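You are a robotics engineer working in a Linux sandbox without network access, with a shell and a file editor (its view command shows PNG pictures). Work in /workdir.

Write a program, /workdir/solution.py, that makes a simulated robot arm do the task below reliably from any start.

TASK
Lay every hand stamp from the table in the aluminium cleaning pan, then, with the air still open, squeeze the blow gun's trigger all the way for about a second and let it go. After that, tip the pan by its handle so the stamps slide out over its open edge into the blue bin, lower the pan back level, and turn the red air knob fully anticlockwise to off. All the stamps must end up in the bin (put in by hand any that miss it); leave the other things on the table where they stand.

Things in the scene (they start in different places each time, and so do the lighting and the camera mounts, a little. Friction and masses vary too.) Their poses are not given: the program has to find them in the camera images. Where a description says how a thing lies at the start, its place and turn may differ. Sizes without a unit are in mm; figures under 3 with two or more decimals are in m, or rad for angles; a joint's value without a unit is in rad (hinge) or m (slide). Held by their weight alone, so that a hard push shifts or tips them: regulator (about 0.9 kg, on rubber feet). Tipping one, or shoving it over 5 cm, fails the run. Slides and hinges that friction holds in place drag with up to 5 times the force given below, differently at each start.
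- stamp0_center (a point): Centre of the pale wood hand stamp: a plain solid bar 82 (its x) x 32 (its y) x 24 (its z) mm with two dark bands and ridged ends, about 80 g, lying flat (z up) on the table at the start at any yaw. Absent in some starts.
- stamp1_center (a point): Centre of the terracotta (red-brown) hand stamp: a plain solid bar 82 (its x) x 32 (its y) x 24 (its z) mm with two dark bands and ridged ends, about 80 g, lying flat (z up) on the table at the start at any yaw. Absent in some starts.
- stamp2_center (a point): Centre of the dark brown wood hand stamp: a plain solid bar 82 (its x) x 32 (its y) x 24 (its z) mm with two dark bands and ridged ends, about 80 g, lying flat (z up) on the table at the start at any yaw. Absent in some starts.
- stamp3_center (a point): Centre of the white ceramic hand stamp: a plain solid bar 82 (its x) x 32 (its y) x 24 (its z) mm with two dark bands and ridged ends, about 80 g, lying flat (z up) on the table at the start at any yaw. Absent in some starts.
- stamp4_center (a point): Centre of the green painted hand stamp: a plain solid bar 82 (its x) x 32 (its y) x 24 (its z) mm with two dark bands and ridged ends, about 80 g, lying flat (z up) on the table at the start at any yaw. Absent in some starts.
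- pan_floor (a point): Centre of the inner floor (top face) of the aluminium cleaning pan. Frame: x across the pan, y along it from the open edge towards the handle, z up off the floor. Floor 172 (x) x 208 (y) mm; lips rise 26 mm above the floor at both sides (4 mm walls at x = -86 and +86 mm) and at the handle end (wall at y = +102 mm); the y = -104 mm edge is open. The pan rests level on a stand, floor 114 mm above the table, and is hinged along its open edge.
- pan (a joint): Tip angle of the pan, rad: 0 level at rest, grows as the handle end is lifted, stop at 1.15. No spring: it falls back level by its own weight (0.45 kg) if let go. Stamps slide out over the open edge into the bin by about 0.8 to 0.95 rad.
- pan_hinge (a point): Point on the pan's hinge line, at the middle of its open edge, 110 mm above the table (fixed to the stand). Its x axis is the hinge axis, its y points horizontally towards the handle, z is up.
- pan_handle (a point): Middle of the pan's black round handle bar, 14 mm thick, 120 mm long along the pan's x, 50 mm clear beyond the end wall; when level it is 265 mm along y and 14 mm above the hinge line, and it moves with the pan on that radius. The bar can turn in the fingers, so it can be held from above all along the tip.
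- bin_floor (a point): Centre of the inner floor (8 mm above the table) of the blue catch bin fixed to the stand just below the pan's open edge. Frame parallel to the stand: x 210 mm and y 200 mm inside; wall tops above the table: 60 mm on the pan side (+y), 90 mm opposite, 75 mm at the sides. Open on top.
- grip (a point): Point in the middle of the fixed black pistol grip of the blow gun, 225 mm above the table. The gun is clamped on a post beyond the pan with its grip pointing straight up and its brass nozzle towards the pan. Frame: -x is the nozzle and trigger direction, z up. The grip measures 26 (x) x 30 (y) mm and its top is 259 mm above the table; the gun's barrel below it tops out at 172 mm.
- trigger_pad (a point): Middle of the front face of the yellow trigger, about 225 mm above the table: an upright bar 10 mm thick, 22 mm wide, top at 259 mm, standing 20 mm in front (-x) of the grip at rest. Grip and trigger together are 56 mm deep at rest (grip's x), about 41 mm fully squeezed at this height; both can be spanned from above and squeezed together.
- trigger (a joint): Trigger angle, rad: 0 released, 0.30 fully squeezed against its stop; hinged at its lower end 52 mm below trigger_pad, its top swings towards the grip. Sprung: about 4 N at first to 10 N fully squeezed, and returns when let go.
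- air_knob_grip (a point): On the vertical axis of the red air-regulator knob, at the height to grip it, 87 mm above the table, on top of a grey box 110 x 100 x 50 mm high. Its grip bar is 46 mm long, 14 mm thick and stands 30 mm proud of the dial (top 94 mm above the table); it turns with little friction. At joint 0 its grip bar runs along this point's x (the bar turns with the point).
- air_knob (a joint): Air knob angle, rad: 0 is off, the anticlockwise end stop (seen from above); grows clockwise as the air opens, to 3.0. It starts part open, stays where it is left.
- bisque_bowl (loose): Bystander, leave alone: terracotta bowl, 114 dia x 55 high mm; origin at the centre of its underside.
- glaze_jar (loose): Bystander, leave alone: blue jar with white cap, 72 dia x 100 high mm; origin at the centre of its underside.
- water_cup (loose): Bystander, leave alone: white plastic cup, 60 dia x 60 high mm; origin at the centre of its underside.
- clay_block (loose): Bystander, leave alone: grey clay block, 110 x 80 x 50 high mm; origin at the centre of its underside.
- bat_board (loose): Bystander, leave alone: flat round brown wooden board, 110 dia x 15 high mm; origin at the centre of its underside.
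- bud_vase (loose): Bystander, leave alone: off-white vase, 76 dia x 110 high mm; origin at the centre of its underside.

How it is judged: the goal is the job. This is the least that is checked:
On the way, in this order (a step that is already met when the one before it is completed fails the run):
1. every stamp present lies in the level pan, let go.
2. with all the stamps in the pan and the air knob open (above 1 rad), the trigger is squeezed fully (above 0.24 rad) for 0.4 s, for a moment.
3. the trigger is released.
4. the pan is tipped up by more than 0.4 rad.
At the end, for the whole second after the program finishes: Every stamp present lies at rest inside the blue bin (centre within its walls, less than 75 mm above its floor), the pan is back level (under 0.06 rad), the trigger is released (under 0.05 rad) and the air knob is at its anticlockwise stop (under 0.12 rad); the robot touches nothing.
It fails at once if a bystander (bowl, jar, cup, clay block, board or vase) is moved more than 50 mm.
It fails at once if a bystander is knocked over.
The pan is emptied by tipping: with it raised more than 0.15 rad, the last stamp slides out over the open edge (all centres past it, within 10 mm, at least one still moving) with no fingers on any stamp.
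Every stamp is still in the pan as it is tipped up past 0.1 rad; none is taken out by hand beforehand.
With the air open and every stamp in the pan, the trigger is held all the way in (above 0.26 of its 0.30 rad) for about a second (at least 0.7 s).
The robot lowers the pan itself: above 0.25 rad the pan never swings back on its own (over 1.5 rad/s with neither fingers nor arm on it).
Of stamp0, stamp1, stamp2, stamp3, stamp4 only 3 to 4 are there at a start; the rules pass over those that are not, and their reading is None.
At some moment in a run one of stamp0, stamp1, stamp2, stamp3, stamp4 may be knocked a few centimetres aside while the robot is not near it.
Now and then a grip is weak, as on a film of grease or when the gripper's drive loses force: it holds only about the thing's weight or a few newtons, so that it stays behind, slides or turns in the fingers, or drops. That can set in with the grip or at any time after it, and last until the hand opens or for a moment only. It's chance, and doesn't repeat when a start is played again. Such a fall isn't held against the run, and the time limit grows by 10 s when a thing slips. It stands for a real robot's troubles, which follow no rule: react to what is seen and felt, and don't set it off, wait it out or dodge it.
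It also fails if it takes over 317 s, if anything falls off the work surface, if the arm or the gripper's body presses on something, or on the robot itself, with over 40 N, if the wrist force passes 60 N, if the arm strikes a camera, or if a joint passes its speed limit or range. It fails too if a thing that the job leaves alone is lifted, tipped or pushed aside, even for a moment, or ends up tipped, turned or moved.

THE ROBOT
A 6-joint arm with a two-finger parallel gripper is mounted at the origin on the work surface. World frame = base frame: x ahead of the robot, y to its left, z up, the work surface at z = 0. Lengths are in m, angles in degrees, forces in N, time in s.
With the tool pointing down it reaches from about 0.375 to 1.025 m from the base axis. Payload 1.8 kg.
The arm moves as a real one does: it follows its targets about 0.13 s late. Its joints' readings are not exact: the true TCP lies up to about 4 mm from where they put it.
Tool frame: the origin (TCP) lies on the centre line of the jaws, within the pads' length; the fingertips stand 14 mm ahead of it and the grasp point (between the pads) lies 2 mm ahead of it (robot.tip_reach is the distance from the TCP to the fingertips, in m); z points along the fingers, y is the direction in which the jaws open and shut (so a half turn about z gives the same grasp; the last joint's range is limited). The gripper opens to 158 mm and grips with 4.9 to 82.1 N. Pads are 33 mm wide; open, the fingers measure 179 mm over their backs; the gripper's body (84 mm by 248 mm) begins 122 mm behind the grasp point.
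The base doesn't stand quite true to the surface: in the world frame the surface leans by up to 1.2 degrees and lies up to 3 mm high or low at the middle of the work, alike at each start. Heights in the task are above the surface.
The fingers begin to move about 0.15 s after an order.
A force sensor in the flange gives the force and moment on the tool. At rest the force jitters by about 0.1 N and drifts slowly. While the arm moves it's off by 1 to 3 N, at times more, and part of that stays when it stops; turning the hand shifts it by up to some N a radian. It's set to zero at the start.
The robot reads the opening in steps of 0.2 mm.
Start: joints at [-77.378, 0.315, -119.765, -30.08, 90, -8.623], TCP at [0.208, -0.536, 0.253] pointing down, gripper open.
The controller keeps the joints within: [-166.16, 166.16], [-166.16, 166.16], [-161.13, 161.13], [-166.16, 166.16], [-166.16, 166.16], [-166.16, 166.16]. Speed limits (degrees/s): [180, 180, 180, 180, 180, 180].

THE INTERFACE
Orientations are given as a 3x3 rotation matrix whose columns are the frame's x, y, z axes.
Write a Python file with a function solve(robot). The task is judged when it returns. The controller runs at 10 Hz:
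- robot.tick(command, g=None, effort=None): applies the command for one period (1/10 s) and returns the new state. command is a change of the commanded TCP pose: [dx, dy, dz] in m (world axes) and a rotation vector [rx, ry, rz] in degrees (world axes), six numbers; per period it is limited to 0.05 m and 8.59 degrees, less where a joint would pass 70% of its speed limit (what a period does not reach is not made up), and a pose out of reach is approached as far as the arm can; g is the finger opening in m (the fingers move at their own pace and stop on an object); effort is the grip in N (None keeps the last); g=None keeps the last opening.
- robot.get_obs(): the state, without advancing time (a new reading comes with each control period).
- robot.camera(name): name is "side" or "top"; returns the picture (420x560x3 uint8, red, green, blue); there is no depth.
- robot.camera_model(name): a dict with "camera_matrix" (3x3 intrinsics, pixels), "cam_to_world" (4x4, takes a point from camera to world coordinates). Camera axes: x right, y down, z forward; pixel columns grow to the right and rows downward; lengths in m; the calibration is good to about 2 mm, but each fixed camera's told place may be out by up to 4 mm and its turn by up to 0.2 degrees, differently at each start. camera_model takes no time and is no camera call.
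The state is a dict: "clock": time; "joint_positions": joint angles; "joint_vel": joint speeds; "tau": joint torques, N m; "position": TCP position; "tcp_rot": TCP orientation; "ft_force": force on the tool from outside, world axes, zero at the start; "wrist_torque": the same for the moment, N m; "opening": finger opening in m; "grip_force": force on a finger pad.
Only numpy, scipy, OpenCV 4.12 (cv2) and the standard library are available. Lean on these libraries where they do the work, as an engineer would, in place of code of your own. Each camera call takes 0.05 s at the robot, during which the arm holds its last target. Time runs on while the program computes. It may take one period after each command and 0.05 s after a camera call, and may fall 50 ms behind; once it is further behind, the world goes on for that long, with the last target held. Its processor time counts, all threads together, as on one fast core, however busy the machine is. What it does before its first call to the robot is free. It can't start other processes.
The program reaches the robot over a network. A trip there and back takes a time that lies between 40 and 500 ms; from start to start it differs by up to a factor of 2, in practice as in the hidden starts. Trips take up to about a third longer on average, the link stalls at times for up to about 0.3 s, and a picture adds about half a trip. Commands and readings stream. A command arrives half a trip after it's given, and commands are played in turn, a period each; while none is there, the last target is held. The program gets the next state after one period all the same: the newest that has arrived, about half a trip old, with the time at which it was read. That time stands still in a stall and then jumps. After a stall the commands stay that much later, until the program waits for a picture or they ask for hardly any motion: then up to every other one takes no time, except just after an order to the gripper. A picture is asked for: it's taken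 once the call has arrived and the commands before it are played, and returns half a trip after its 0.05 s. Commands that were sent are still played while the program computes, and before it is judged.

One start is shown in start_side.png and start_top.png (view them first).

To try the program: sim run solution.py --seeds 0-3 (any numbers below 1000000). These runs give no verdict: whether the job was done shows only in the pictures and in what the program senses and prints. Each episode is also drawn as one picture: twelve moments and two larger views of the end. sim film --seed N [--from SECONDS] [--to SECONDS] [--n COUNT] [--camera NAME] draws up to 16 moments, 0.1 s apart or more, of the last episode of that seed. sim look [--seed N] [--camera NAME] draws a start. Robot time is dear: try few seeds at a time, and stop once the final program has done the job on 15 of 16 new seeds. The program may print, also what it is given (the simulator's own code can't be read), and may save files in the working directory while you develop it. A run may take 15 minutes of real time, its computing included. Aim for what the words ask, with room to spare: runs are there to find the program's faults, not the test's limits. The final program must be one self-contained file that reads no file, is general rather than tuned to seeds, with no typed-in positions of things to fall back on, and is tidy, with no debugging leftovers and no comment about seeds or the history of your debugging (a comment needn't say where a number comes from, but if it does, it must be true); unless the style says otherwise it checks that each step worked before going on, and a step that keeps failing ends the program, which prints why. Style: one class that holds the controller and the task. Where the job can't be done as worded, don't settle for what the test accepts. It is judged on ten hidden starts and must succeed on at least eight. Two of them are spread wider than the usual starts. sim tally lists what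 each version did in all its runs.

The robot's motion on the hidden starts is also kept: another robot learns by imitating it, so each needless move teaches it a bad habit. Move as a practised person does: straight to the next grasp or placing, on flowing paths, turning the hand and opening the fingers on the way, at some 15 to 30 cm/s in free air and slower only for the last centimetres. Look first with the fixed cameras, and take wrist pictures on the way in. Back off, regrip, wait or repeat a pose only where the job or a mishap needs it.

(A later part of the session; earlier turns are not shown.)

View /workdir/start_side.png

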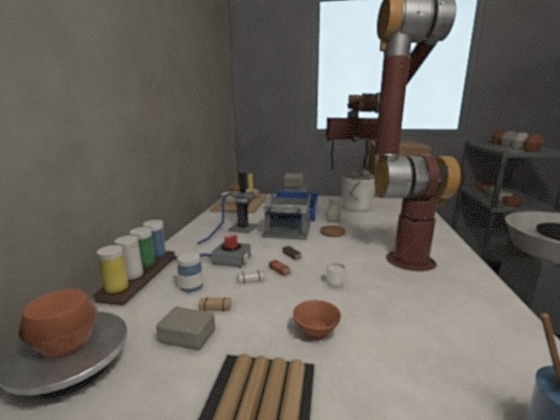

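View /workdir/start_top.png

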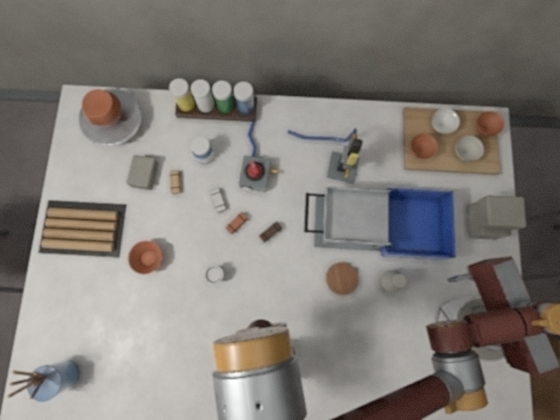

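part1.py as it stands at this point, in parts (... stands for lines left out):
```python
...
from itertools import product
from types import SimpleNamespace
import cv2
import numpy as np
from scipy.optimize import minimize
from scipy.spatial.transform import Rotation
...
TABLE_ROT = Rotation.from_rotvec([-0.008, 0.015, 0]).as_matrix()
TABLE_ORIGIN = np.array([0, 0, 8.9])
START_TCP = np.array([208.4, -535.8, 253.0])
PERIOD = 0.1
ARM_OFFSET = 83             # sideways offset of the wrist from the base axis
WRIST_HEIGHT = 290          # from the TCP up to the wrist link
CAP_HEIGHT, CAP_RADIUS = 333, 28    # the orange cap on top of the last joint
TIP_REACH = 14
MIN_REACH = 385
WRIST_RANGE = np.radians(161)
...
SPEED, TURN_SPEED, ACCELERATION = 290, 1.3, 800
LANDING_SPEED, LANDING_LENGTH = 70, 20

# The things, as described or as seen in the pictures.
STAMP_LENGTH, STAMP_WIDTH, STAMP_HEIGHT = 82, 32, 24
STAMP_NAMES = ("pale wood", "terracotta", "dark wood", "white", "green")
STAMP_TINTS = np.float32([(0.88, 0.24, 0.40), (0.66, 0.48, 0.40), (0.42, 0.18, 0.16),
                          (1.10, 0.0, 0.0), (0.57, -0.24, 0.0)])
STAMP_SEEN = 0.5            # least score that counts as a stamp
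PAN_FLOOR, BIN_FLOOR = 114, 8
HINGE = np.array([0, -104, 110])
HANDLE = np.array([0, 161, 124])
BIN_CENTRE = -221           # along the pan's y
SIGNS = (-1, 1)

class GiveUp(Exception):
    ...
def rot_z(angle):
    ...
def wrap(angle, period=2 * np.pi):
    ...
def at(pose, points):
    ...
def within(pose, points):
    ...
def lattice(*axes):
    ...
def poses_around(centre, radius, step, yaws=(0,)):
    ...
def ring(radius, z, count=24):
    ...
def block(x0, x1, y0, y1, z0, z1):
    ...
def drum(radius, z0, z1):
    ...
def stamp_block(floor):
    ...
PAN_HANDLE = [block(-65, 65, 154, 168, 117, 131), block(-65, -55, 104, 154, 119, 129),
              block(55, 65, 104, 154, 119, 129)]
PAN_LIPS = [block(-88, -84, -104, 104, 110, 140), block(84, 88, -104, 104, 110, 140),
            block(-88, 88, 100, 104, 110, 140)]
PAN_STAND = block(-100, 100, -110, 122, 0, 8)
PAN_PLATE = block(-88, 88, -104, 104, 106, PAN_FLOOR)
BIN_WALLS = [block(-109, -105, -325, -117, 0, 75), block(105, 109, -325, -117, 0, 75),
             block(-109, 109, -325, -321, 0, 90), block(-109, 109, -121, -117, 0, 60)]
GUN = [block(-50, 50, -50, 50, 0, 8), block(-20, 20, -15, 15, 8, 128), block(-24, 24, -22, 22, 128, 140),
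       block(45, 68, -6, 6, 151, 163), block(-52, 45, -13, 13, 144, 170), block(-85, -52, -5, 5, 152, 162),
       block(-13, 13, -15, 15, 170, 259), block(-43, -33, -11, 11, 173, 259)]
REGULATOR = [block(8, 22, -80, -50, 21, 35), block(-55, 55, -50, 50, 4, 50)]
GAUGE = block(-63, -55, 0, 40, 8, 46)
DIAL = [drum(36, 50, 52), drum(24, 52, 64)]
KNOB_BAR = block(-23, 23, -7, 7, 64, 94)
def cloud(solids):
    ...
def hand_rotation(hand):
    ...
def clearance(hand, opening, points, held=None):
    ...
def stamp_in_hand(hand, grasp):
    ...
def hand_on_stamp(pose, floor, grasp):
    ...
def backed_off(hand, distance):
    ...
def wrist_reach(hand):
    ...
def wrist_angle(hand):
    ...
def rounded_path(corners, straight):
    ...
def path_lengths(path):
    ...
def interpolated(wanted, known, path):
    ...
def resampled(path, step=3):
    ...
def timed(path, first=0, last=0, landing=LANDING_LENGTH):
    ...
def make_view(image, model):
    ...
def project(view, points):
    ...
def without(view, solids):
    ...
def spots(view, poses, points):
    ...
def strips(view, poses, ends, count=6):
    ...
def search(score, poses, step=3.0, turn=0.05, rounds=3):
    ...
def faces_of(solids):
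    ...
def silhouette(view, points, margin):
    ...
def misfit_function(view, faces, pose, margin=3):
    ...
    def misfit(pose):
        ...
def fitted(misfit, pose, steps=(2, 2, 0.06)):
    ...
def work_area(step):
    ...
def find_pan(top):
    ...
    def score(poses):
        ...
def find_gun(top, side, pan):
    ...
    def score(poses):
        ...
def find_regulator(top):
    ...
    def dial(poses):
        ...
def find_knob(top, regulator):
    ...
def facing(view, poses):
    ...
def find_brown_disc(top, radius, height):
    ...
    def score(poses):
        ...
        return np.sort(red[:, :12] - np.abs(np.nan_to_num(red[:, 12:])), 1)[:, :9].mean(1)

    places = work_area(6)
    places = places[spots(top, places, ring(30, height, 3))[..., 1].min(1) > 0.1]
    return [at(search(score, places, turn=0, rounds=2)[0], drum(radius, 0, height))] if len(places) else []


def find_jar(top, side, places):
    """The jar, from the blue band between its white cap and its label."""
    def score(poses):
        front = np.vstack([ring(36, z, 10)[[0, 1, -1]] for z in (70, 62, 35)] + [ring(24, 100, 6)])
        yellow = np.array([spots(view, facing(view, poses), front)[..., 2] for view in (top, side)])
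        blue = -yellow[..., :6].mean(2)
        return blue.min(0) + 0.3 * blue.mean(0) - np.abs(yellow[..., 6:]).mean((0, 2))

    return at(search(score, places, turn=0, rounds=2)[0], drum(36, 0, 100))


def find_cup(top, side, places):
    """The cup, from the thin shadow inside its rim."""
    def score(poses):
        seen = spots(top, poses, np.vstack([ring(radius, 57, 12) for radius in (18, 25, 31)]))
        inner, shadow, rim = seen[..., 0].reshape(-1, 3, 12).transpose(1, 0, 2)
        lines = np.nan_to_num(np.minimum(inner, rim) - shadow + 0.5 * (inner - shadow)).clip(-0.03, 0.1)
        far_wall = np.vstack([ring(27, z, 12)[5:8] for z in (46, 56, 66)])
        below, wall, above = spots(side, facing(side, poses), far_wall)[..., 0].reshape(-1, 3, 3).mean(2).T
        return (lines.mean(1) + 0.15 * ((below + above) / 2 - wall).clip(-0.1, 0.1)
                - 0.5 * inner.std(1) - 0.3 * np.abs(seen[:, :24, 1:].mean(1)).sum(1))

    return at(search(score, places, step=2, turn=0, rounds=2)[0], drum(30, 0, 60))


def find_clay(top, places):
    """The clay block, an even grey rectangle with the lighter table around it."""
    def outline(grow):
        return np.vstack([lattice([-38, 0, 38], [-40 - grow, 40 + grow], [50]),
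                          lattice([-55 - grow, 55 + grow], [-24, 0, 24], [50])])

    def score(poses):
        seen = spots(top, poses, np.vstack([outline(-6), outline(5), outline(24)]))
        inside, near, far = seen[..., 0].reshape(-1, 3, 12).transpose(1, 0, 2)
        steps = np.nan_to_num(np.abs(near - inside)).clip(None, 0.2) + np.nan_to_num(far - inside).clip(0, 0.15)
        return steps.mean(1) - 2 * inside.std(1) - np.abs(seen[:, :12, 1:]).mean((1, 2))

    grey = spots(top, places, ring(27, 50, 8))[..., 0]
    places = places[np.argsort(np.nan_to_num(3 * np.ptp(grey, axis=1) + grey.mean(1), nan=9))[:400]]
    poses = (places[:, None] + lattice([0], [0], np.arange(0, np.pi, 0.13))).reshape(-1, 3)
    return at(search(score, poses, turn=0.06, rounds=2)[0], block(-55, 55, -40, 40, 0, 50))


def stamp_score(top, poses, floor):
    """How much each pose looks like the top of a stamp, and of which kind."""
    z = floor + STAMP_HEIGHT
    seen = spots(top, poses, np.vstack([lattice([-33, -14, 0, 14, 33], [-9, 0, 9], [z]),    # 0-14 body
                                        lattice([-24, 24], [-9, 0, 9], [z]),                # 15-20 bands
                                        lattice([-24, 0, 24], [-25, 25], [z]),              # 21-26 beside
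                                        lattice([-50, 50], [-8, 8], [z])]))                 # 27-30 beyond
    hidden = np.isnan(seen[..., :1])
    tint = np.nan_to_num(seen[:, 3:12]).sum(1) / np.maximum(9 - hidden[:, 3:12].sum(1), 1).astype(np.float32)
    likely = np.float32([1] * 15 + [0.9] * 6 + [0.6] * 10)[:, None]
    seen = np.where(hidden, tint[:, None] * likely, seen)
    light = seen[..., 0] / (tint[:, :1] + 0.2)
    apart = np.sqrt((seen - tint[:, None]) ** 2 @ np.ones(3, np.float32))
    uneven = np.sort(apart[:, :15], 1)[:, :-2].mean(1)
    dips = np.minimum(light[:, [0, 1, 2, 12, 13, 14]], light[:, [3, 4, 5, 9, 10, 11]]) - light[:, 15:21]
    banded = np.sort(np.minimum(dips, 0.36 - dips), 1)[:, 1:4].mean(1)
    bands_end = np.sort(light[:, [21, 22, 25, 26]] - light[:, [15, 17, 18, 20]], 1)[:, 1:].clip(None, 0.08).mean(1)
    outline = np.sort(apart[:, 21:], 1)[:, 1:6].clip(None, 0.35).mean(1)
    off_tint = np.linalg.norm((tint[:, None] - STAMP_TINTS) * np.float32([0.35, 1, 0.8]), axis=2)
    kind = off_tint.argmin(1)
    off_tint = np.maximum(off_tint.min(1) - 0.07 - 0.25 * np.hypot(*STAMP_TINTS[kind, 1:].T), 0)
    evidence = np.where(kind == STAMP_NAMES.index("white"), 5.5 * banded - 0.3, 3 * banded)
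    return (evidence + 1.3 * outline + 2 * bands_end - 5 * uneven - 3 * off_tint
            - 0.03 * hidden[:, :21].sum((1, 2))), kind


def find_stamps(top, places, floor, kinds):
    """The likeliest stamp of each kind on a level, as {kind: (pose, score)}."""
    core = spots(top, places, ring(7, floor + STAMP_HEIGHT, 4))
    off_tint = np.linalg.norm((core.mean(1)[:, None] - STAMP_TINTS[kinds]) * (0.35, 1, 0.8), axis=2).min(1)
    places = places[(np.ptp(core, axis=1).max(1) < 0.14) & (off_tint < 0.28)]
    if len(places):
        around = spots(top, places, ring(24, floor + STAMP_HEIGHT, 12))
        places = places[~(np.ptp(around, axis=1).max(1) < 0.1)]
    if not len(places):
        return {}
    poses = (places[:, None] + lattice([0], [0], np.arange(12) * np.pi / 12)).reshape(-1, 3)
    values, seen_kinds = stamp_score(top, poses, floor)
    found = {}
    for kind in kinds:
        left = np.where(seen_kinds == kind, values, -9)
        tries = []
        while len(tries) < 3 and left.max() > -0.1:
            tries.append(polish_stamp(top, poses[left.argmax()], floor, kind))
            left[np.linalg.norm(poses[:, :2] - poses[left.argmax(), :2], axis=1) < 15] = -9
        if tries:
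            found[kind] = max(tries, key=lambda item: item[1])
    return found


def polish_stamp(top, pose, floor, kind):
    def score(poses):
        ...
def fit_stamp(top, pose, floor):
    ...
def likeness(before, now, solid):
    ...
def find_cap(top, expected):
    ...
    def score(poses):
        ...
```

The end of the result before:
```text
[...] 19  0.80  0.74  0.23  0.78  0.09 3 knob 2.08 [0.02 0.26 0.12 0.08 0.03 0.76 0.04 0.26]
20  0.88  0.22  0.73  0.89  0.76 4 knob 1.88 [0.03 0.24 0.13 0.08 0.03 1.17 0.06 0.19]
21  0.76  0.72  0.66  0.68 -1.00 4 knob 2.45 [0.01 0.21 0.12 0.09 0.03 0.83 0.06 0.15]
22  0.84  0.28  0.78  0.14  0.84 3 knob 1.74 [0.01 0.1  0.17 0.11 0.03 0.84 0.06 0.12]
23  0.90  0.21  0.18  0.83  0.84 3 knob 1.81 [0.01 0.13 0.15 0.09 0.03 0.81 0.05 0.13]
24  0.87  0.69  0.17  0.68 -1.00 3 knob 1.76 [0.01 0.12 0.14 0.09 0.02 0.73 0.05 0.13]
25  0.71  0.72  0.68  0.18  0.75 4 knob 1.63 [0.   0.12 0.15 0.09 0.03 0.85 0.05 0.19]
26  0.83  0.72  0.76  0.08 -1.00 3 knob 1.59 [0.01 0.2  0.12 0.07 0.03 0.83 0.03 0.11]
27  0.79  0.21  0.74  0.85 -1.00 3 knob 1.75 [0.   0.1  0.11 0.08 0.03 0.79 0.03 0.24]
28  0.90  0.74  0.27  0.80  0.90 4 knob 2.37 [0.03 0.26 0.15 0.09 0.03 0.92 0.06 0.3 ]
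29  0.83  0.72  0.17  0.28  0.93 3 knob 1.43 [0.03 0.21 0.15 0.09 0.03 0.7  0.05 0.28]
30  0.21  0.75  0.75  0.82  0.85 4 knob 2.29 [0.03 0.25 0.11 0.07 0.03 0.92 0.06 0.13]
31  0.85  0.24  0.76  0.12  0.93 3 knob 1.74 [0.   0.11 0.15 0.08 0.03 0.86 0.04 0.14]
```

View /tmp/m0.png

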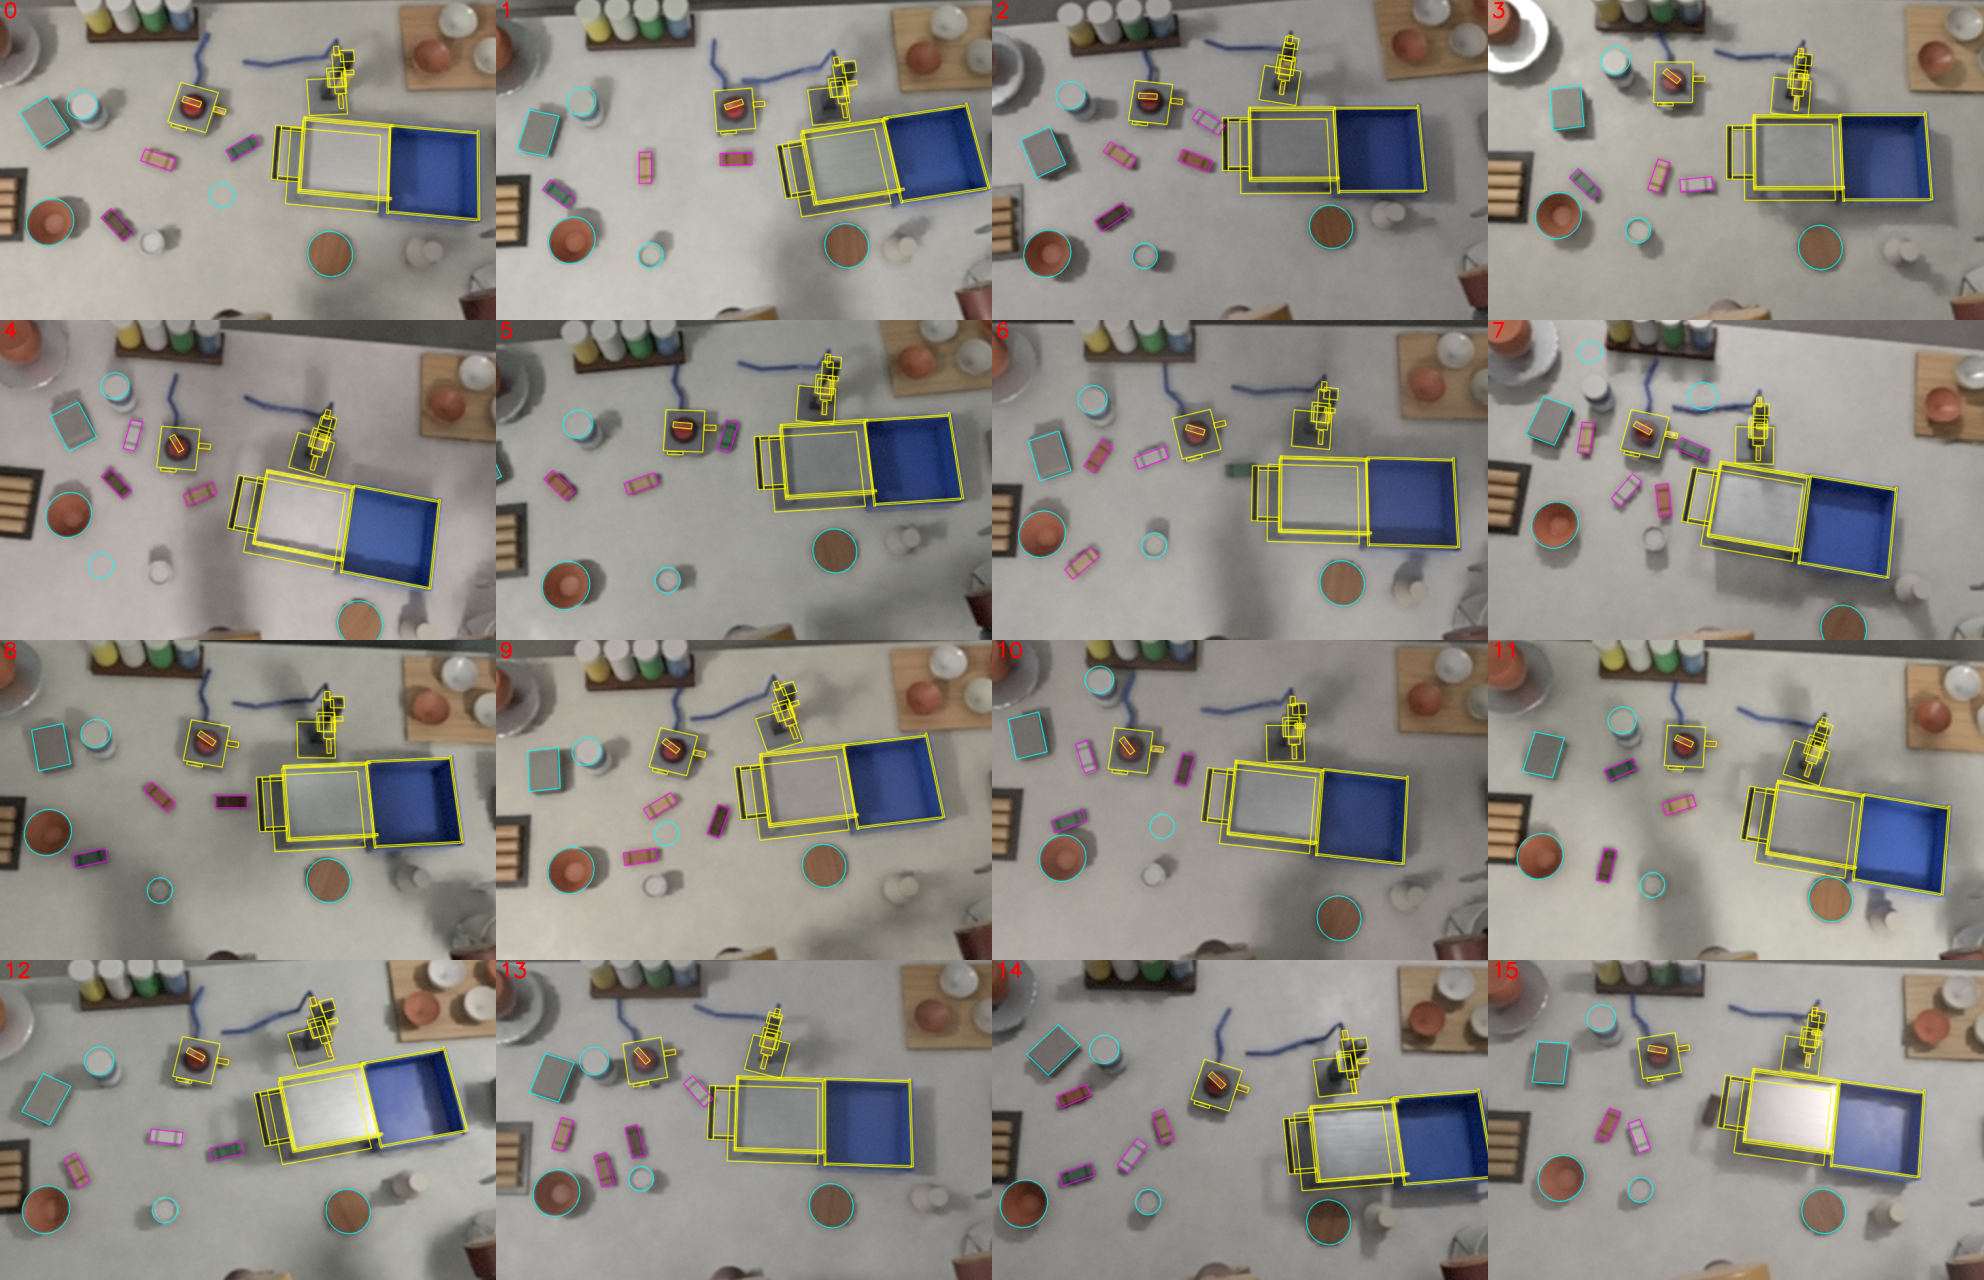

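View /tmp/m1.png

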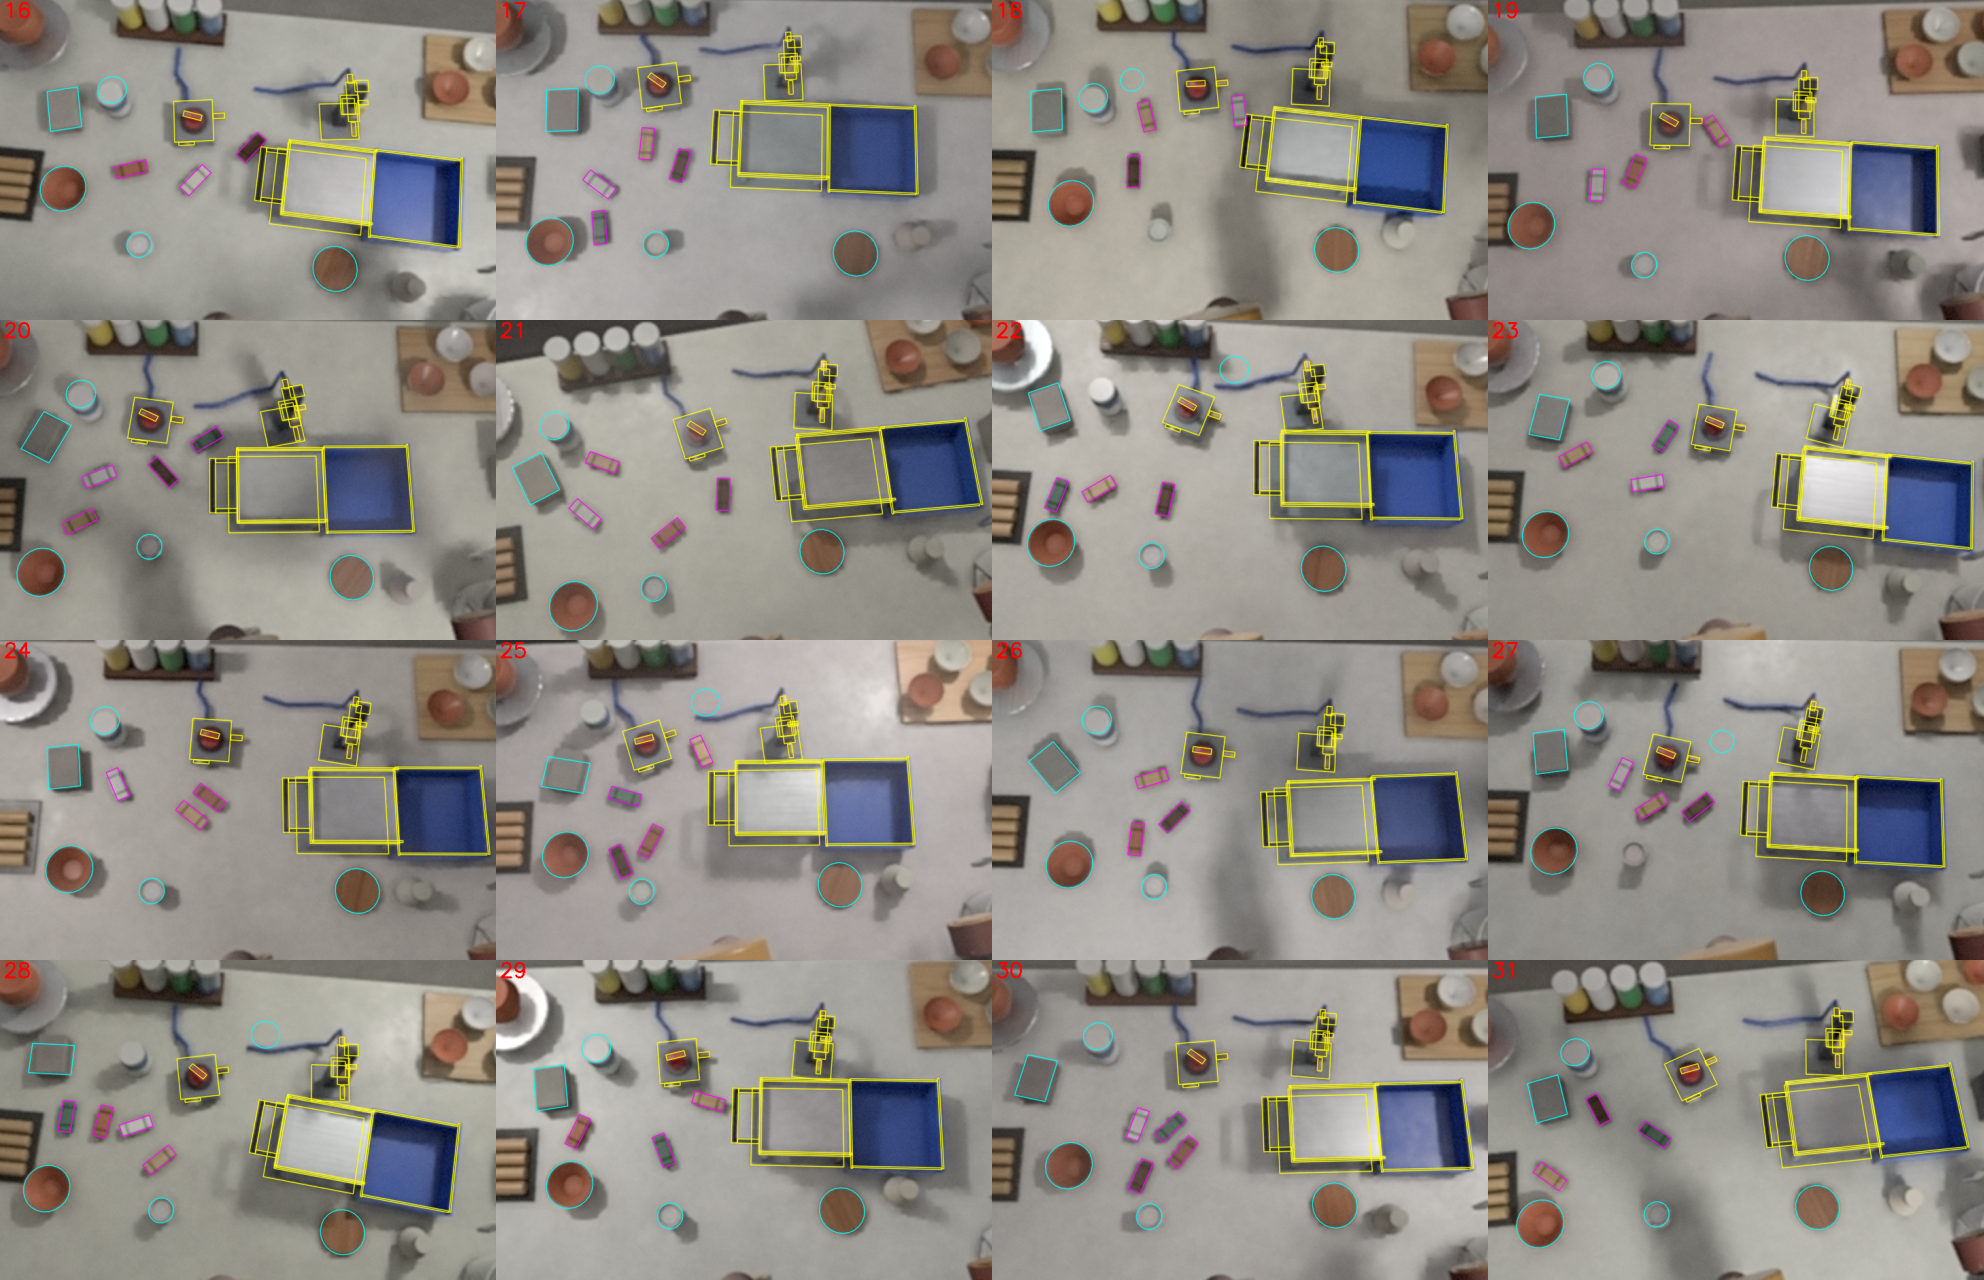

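```bash
cd /workdir; python3 - <<'E'
t=open('part1.py').read()
a=t.index('def find_jar');b=t.index('def find_clay')
t=t[:a]+'''def find_jar(top, side, places):
    """The jar, from the dark blue band between its white cap and its label."""
    def band(view, poses, heights):
        front = np.vstack([ring(34, z, 10)[[0, 1, -1]] for z in heights + [32]] + [ring(22, 100, 6)])
        seen = spots(view, facing(view, poses), front)
        blue, white = seen[:, :6], seen[:, 6:]
        marked = 0.4 * (white[:, 3:, :1].mean(1) - blue[..., 0]).clip(None, 0.3) - blue[..., 2].clip(-0.15)
        return marked.min(1) - np.abs(white[..., 2]).mean(1)

    def score(poses):
        above, beside = band(top, poses, [72, 66]), band(side, poses, [76, 60])
        return 2 * np.minimum(above, beside) + above + beside

    pose = search(score, places, turn=0, rounds=2)[0]
    parts = [drum(36, 0, 55), drum(36, 55, 82), drum(33, 86, 100)]
    return at(fitted(misfit_function(top, faces_of(parts), pose), pose), drum(36, 0, 100))


def find_cup(top, side, places):
    """The cup, from the thin shadow inside its rim."""
    def score(poses):
        seen = spots(top, poses, np.vstack([ring(radius, 57, 12) for radius in (17, 25, 32)]))
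        inner, shadow, rim = seen[..., 0].reshape(-1, 3, 12).transpose(1, 0, 2)
        lines = np.nan_to_num(np.minimum(inner, rim) - shadow).clip(0, 0.1) + (inner - shadow).clip(-0.1, 0.1)
        far_wall = np.vstack([ring(27, z, 12)[5:8] for z in (46, 56, 66)])
        below, wall, above = spots(side, facing(side, poses), far_wall)[..., 0].reshape(-1, 3, 3).mean(2).T
        return (np.sort(lines, 1)[:, :9].mean(1) + 0.1 * ((below + above) / 2 - wall).clip(-0.1, 0.1)
                - 0.3 * inner.std(1) - np.maximum(np.abs(seen[:, :24, 1:].mean(1)).sum(1) - 0.12, 0))

    places = places[np.argsort(-np.nan_to_num(score(places), nan=-9))[:300]]
    poses = (places[:, None] + poses_around((0, 0), 2, 2)).reshape(-1, 3)
    return at(search(score, poses, step=1, turn=0, rounds=1)[0], drum(30, 0, 60))


'''+t[b:]
t=t.replace('''    return at(search(score, poses, turn=0.06, rounds=2)[0], block(-55, 55, -40, 40, 0, 50))
''','''    pose, clay = search(score, poses, turn=0.06, rounds=1)[0], block(-55, 55, -40, 40, 0, 50)
    misfit = misfit_function(top, faces_of([clay]), pose, margin=6)
    return at(min((fitted(misfit, pose + (0, 0, turn), (5, 5, 0.15)) for turn in (0, np.pi / 2)), key=misfit), clay)
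''')
t=t.replace("5.5 * banded - 0.3","5.5 * banded - 0.42").replace("STAMP_SEEN = 0.5 ","STAMP_SEEN = 0.36")
t=t.replace('''            found[kind] = max(tries, key=lambda item: item[1])
    return found''','''            found[kind] = max(tries, key=lambda item: item[1])
    return {kind: (pose, value) for kind, (pose, value) in found.items()
            if not any(better > value and np.linalg.norm(other[:2] - pose[:2]) < 26
                       for other, better in found.values())}''')
t=t.replace("""places = places[~(np.ptp(around, axis=1).max(1) < 0.1)]""","""places = places[~(np.ptp(np.c_["1", around, core[:, :1]], axis=1).max(1) < 0.13)]""")
t=t.replace('''    places = places[(np.ptp(core, axis=1).max(1) < 0.14) & (off_tint < 0.28)]
    if len(places):
        around = spots(top, places, ring(24, floor + STAMP_HEIGHT, 12))
        places = places[~(np.ptp(np.c_["1", around, core[:, :1]], axis=1).max(1) < 0.13)]
''','''    steps = np.abs(spots(top, places, ring(24, floor + STAMP_HEIGHT, 12)) - core.mean(1, keepdims=True))
    edged = np.maximum(np.maximum(steps[..., 0], steps[..., 1]), steps[..., 2]) > 0.07
    edged |= np.isnan(steps[..., 0])
    places = places[(np.ptp(core, axis=1).max(1) < 0.14) & (off_tint < 0.28) & (edged[:, :6] & edged[:, 6:]).any(1)]
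''')
open('part1.py','w').write(t)
E
python3 t8.py 0 32
```

View /tmp/m0.png

View /tmp/m1.png

```text
0  0.83  0.25  0.75 -1.00  0.82 3 knob 1.61 [0.01 0.15 0.15 0.09 0.03 0.32 0.05 0.27]
1  0.84  0.67  0.14  0.17  0.84 3 knob 1.32 [0.01 0.13 0.16 0.08 0.03 0.29 0.04 0.27]
2  0.83  0.70  0.79  0.66 -1.00 4 knob 1.52 [0.01 0.13 0.17 0.1  0.03 0.29 0.05 0.31]
3  0.75  0.26  0.05  0.53  0.87 3 knob 2.23 [0.02 0.24 0.12 0.07 0.02 0.37 0.04 0.38]
4  0.83  0.28  0.76  0.70 -1.00 3 knob 2.52 [0.02 0.23 0.1  0.08 0.03 0.4  0.03 0.38]
5  0.90  0.70  0.16  0.21  0.87 3 knob 1.63 [0.02 0.22 0.18 0.09 0.03 0.28 0.04 0.26]
6  0.91  0.71  0.31  0.64  0.50 4 knob 2.12 [0.01 0.12 0.15 0.11 0.03 0.38 0.07 0.24]
7  0.85  0.73  0.22  0.67  0.63 4 knob 1.87 [0.01 0.11 0.14 0.08 0.03 0.32 0.06 0.22]
8  0.25  0.82  0.77  0.24  0.97 3 knob 2.01 [0.01 0.12 0.14 0.08 0.03 0.4  0.05 0.24]
9  0.86  0.75  0.64  0.11 -1.00 3 knob 1.99 [0.   0.12 0.15 0.09 0.03 0.31 0.05 0.4 ]
10  0.15  0.21  0.72  0.65  0.74 3 knob 2.38 [0.03 0.21 0.16 0.09 0.03 0.37 0.04 0.28]
11  0.70  0.29  0.80 -1.00  0.83 3 knob 1.96 [0.01 0.22 0.14 0.06 0.02 0.41 0.05 0.23]
12  0.83  0.19  0.32  0.71  0.68 3 knob 1.87 [0.01 0.11 0.16 0.1  0.03 0.34 0.03 0.2 ]
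13  0.84  0.78  0.68  0.53 -1.00 4 knob 2.61 [0.   0.1  0.12 0.08 0.03 0.29 0.07 0.32]
14  0.90  0.78  0.13  0.78  0.89 4 knob 2.04 [0.01 0.18 0.15 0.09 0.03 0.34 0.06 0.22]
15  0.21  0.69  0.42  0.62 -1.00 3 knob 1.92 [0.   0.11 0.16 0.09 0.03 0.32 0.04 0.4 ]
16  0.33  0.72  0.62  0.70 -1.00 3 knob 1.88 [0.02 0.22 0.16 0.09 0.03 0.33 0.05 0.2 ]
17  0.82  0.22  0.71  0.61  0.71 4 knob 2.33 [0.   0.11 0.15 0.11 0.03 0.34 0.06 0.22]
18  0.88  0.27  0.82  0.65 -1.00 3 knob 1.63 [0.01 0.13 0.15 0.09 0.04 0.35 0.04 0.35]
19  0.80  0.74  0.23  0.66 -1.00 3 knob 2.08 [0.02 0.23 0.14 0.1  0.03 0.34 0.04 0.34]
20  0.88  0.22  0.73  0.77  0.76 4 knob 1.88 [0.02 0.23 0.15 0.06 0.02 0.41 0.05 0.39]
21  0.76  0.72  0.66  0.56 -1.00 4 knob 2.45 [0.01 0.17 0.14 0.09 0.03 0.31 0.05 0.28]
22  0.84  0.28  0.78  0.02  0.84 3 knob 1.74 [0.01 0.13 0.16 0.11 0.04 0.33 0.07 0.25]
23  0.90  0.21  0.18  0.71  0.84 3 knob 1.81 [0.01 0.12 0.15 0.1  0.04 0.33 0.05 0.26]
24  0.87  0.69  0.17  0.56 -1.00 3 knob 1.76 [0.01 0.13 0.15 0.09 0.03 0.31 0.04 0.19]
25  0.71  0.72  0.68  0.06  0.75 4 knob 1.63 [0.   0.1  0.13 0.1  0.03 0.35 0.05 0.39]
26  0.83  0.72  0.76 -0.04 -1.00 3 knob 1.59 [0.02 0.16 0.14 0.09 0.03 0.3  0.04 0.22]
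27  0.79  0.21  0.74  0.73 -1.00 3 knob 1.75 [0.01 0.13 0.12 0.1  0.03 0.32 0.04 0.4 ]
28  0.90  0.74  0.27  0.68  0.90 4 knob 2.37 [0.03 0.21 0.15 0.09 0.03 0.3  0.06 0.35]
29  0.83  0.72  0.17  0.16  0.93 3 knob 1.43 [0.02 0.24 0.16 0.09 0.03 0.33 0.05 0.42]
30  0.21  0.75  0.75  0.70  0.85 4 knob 2.29 [0.03 0.2  0.13 0.1  0.03 0.3  0.03 0.14]
31  0.85  0.24  0.76 -0.00  0.93 3 knob 1.74 [0.   0.07 0.09 0.06 0.02 0.26 0.02 0.14]
```

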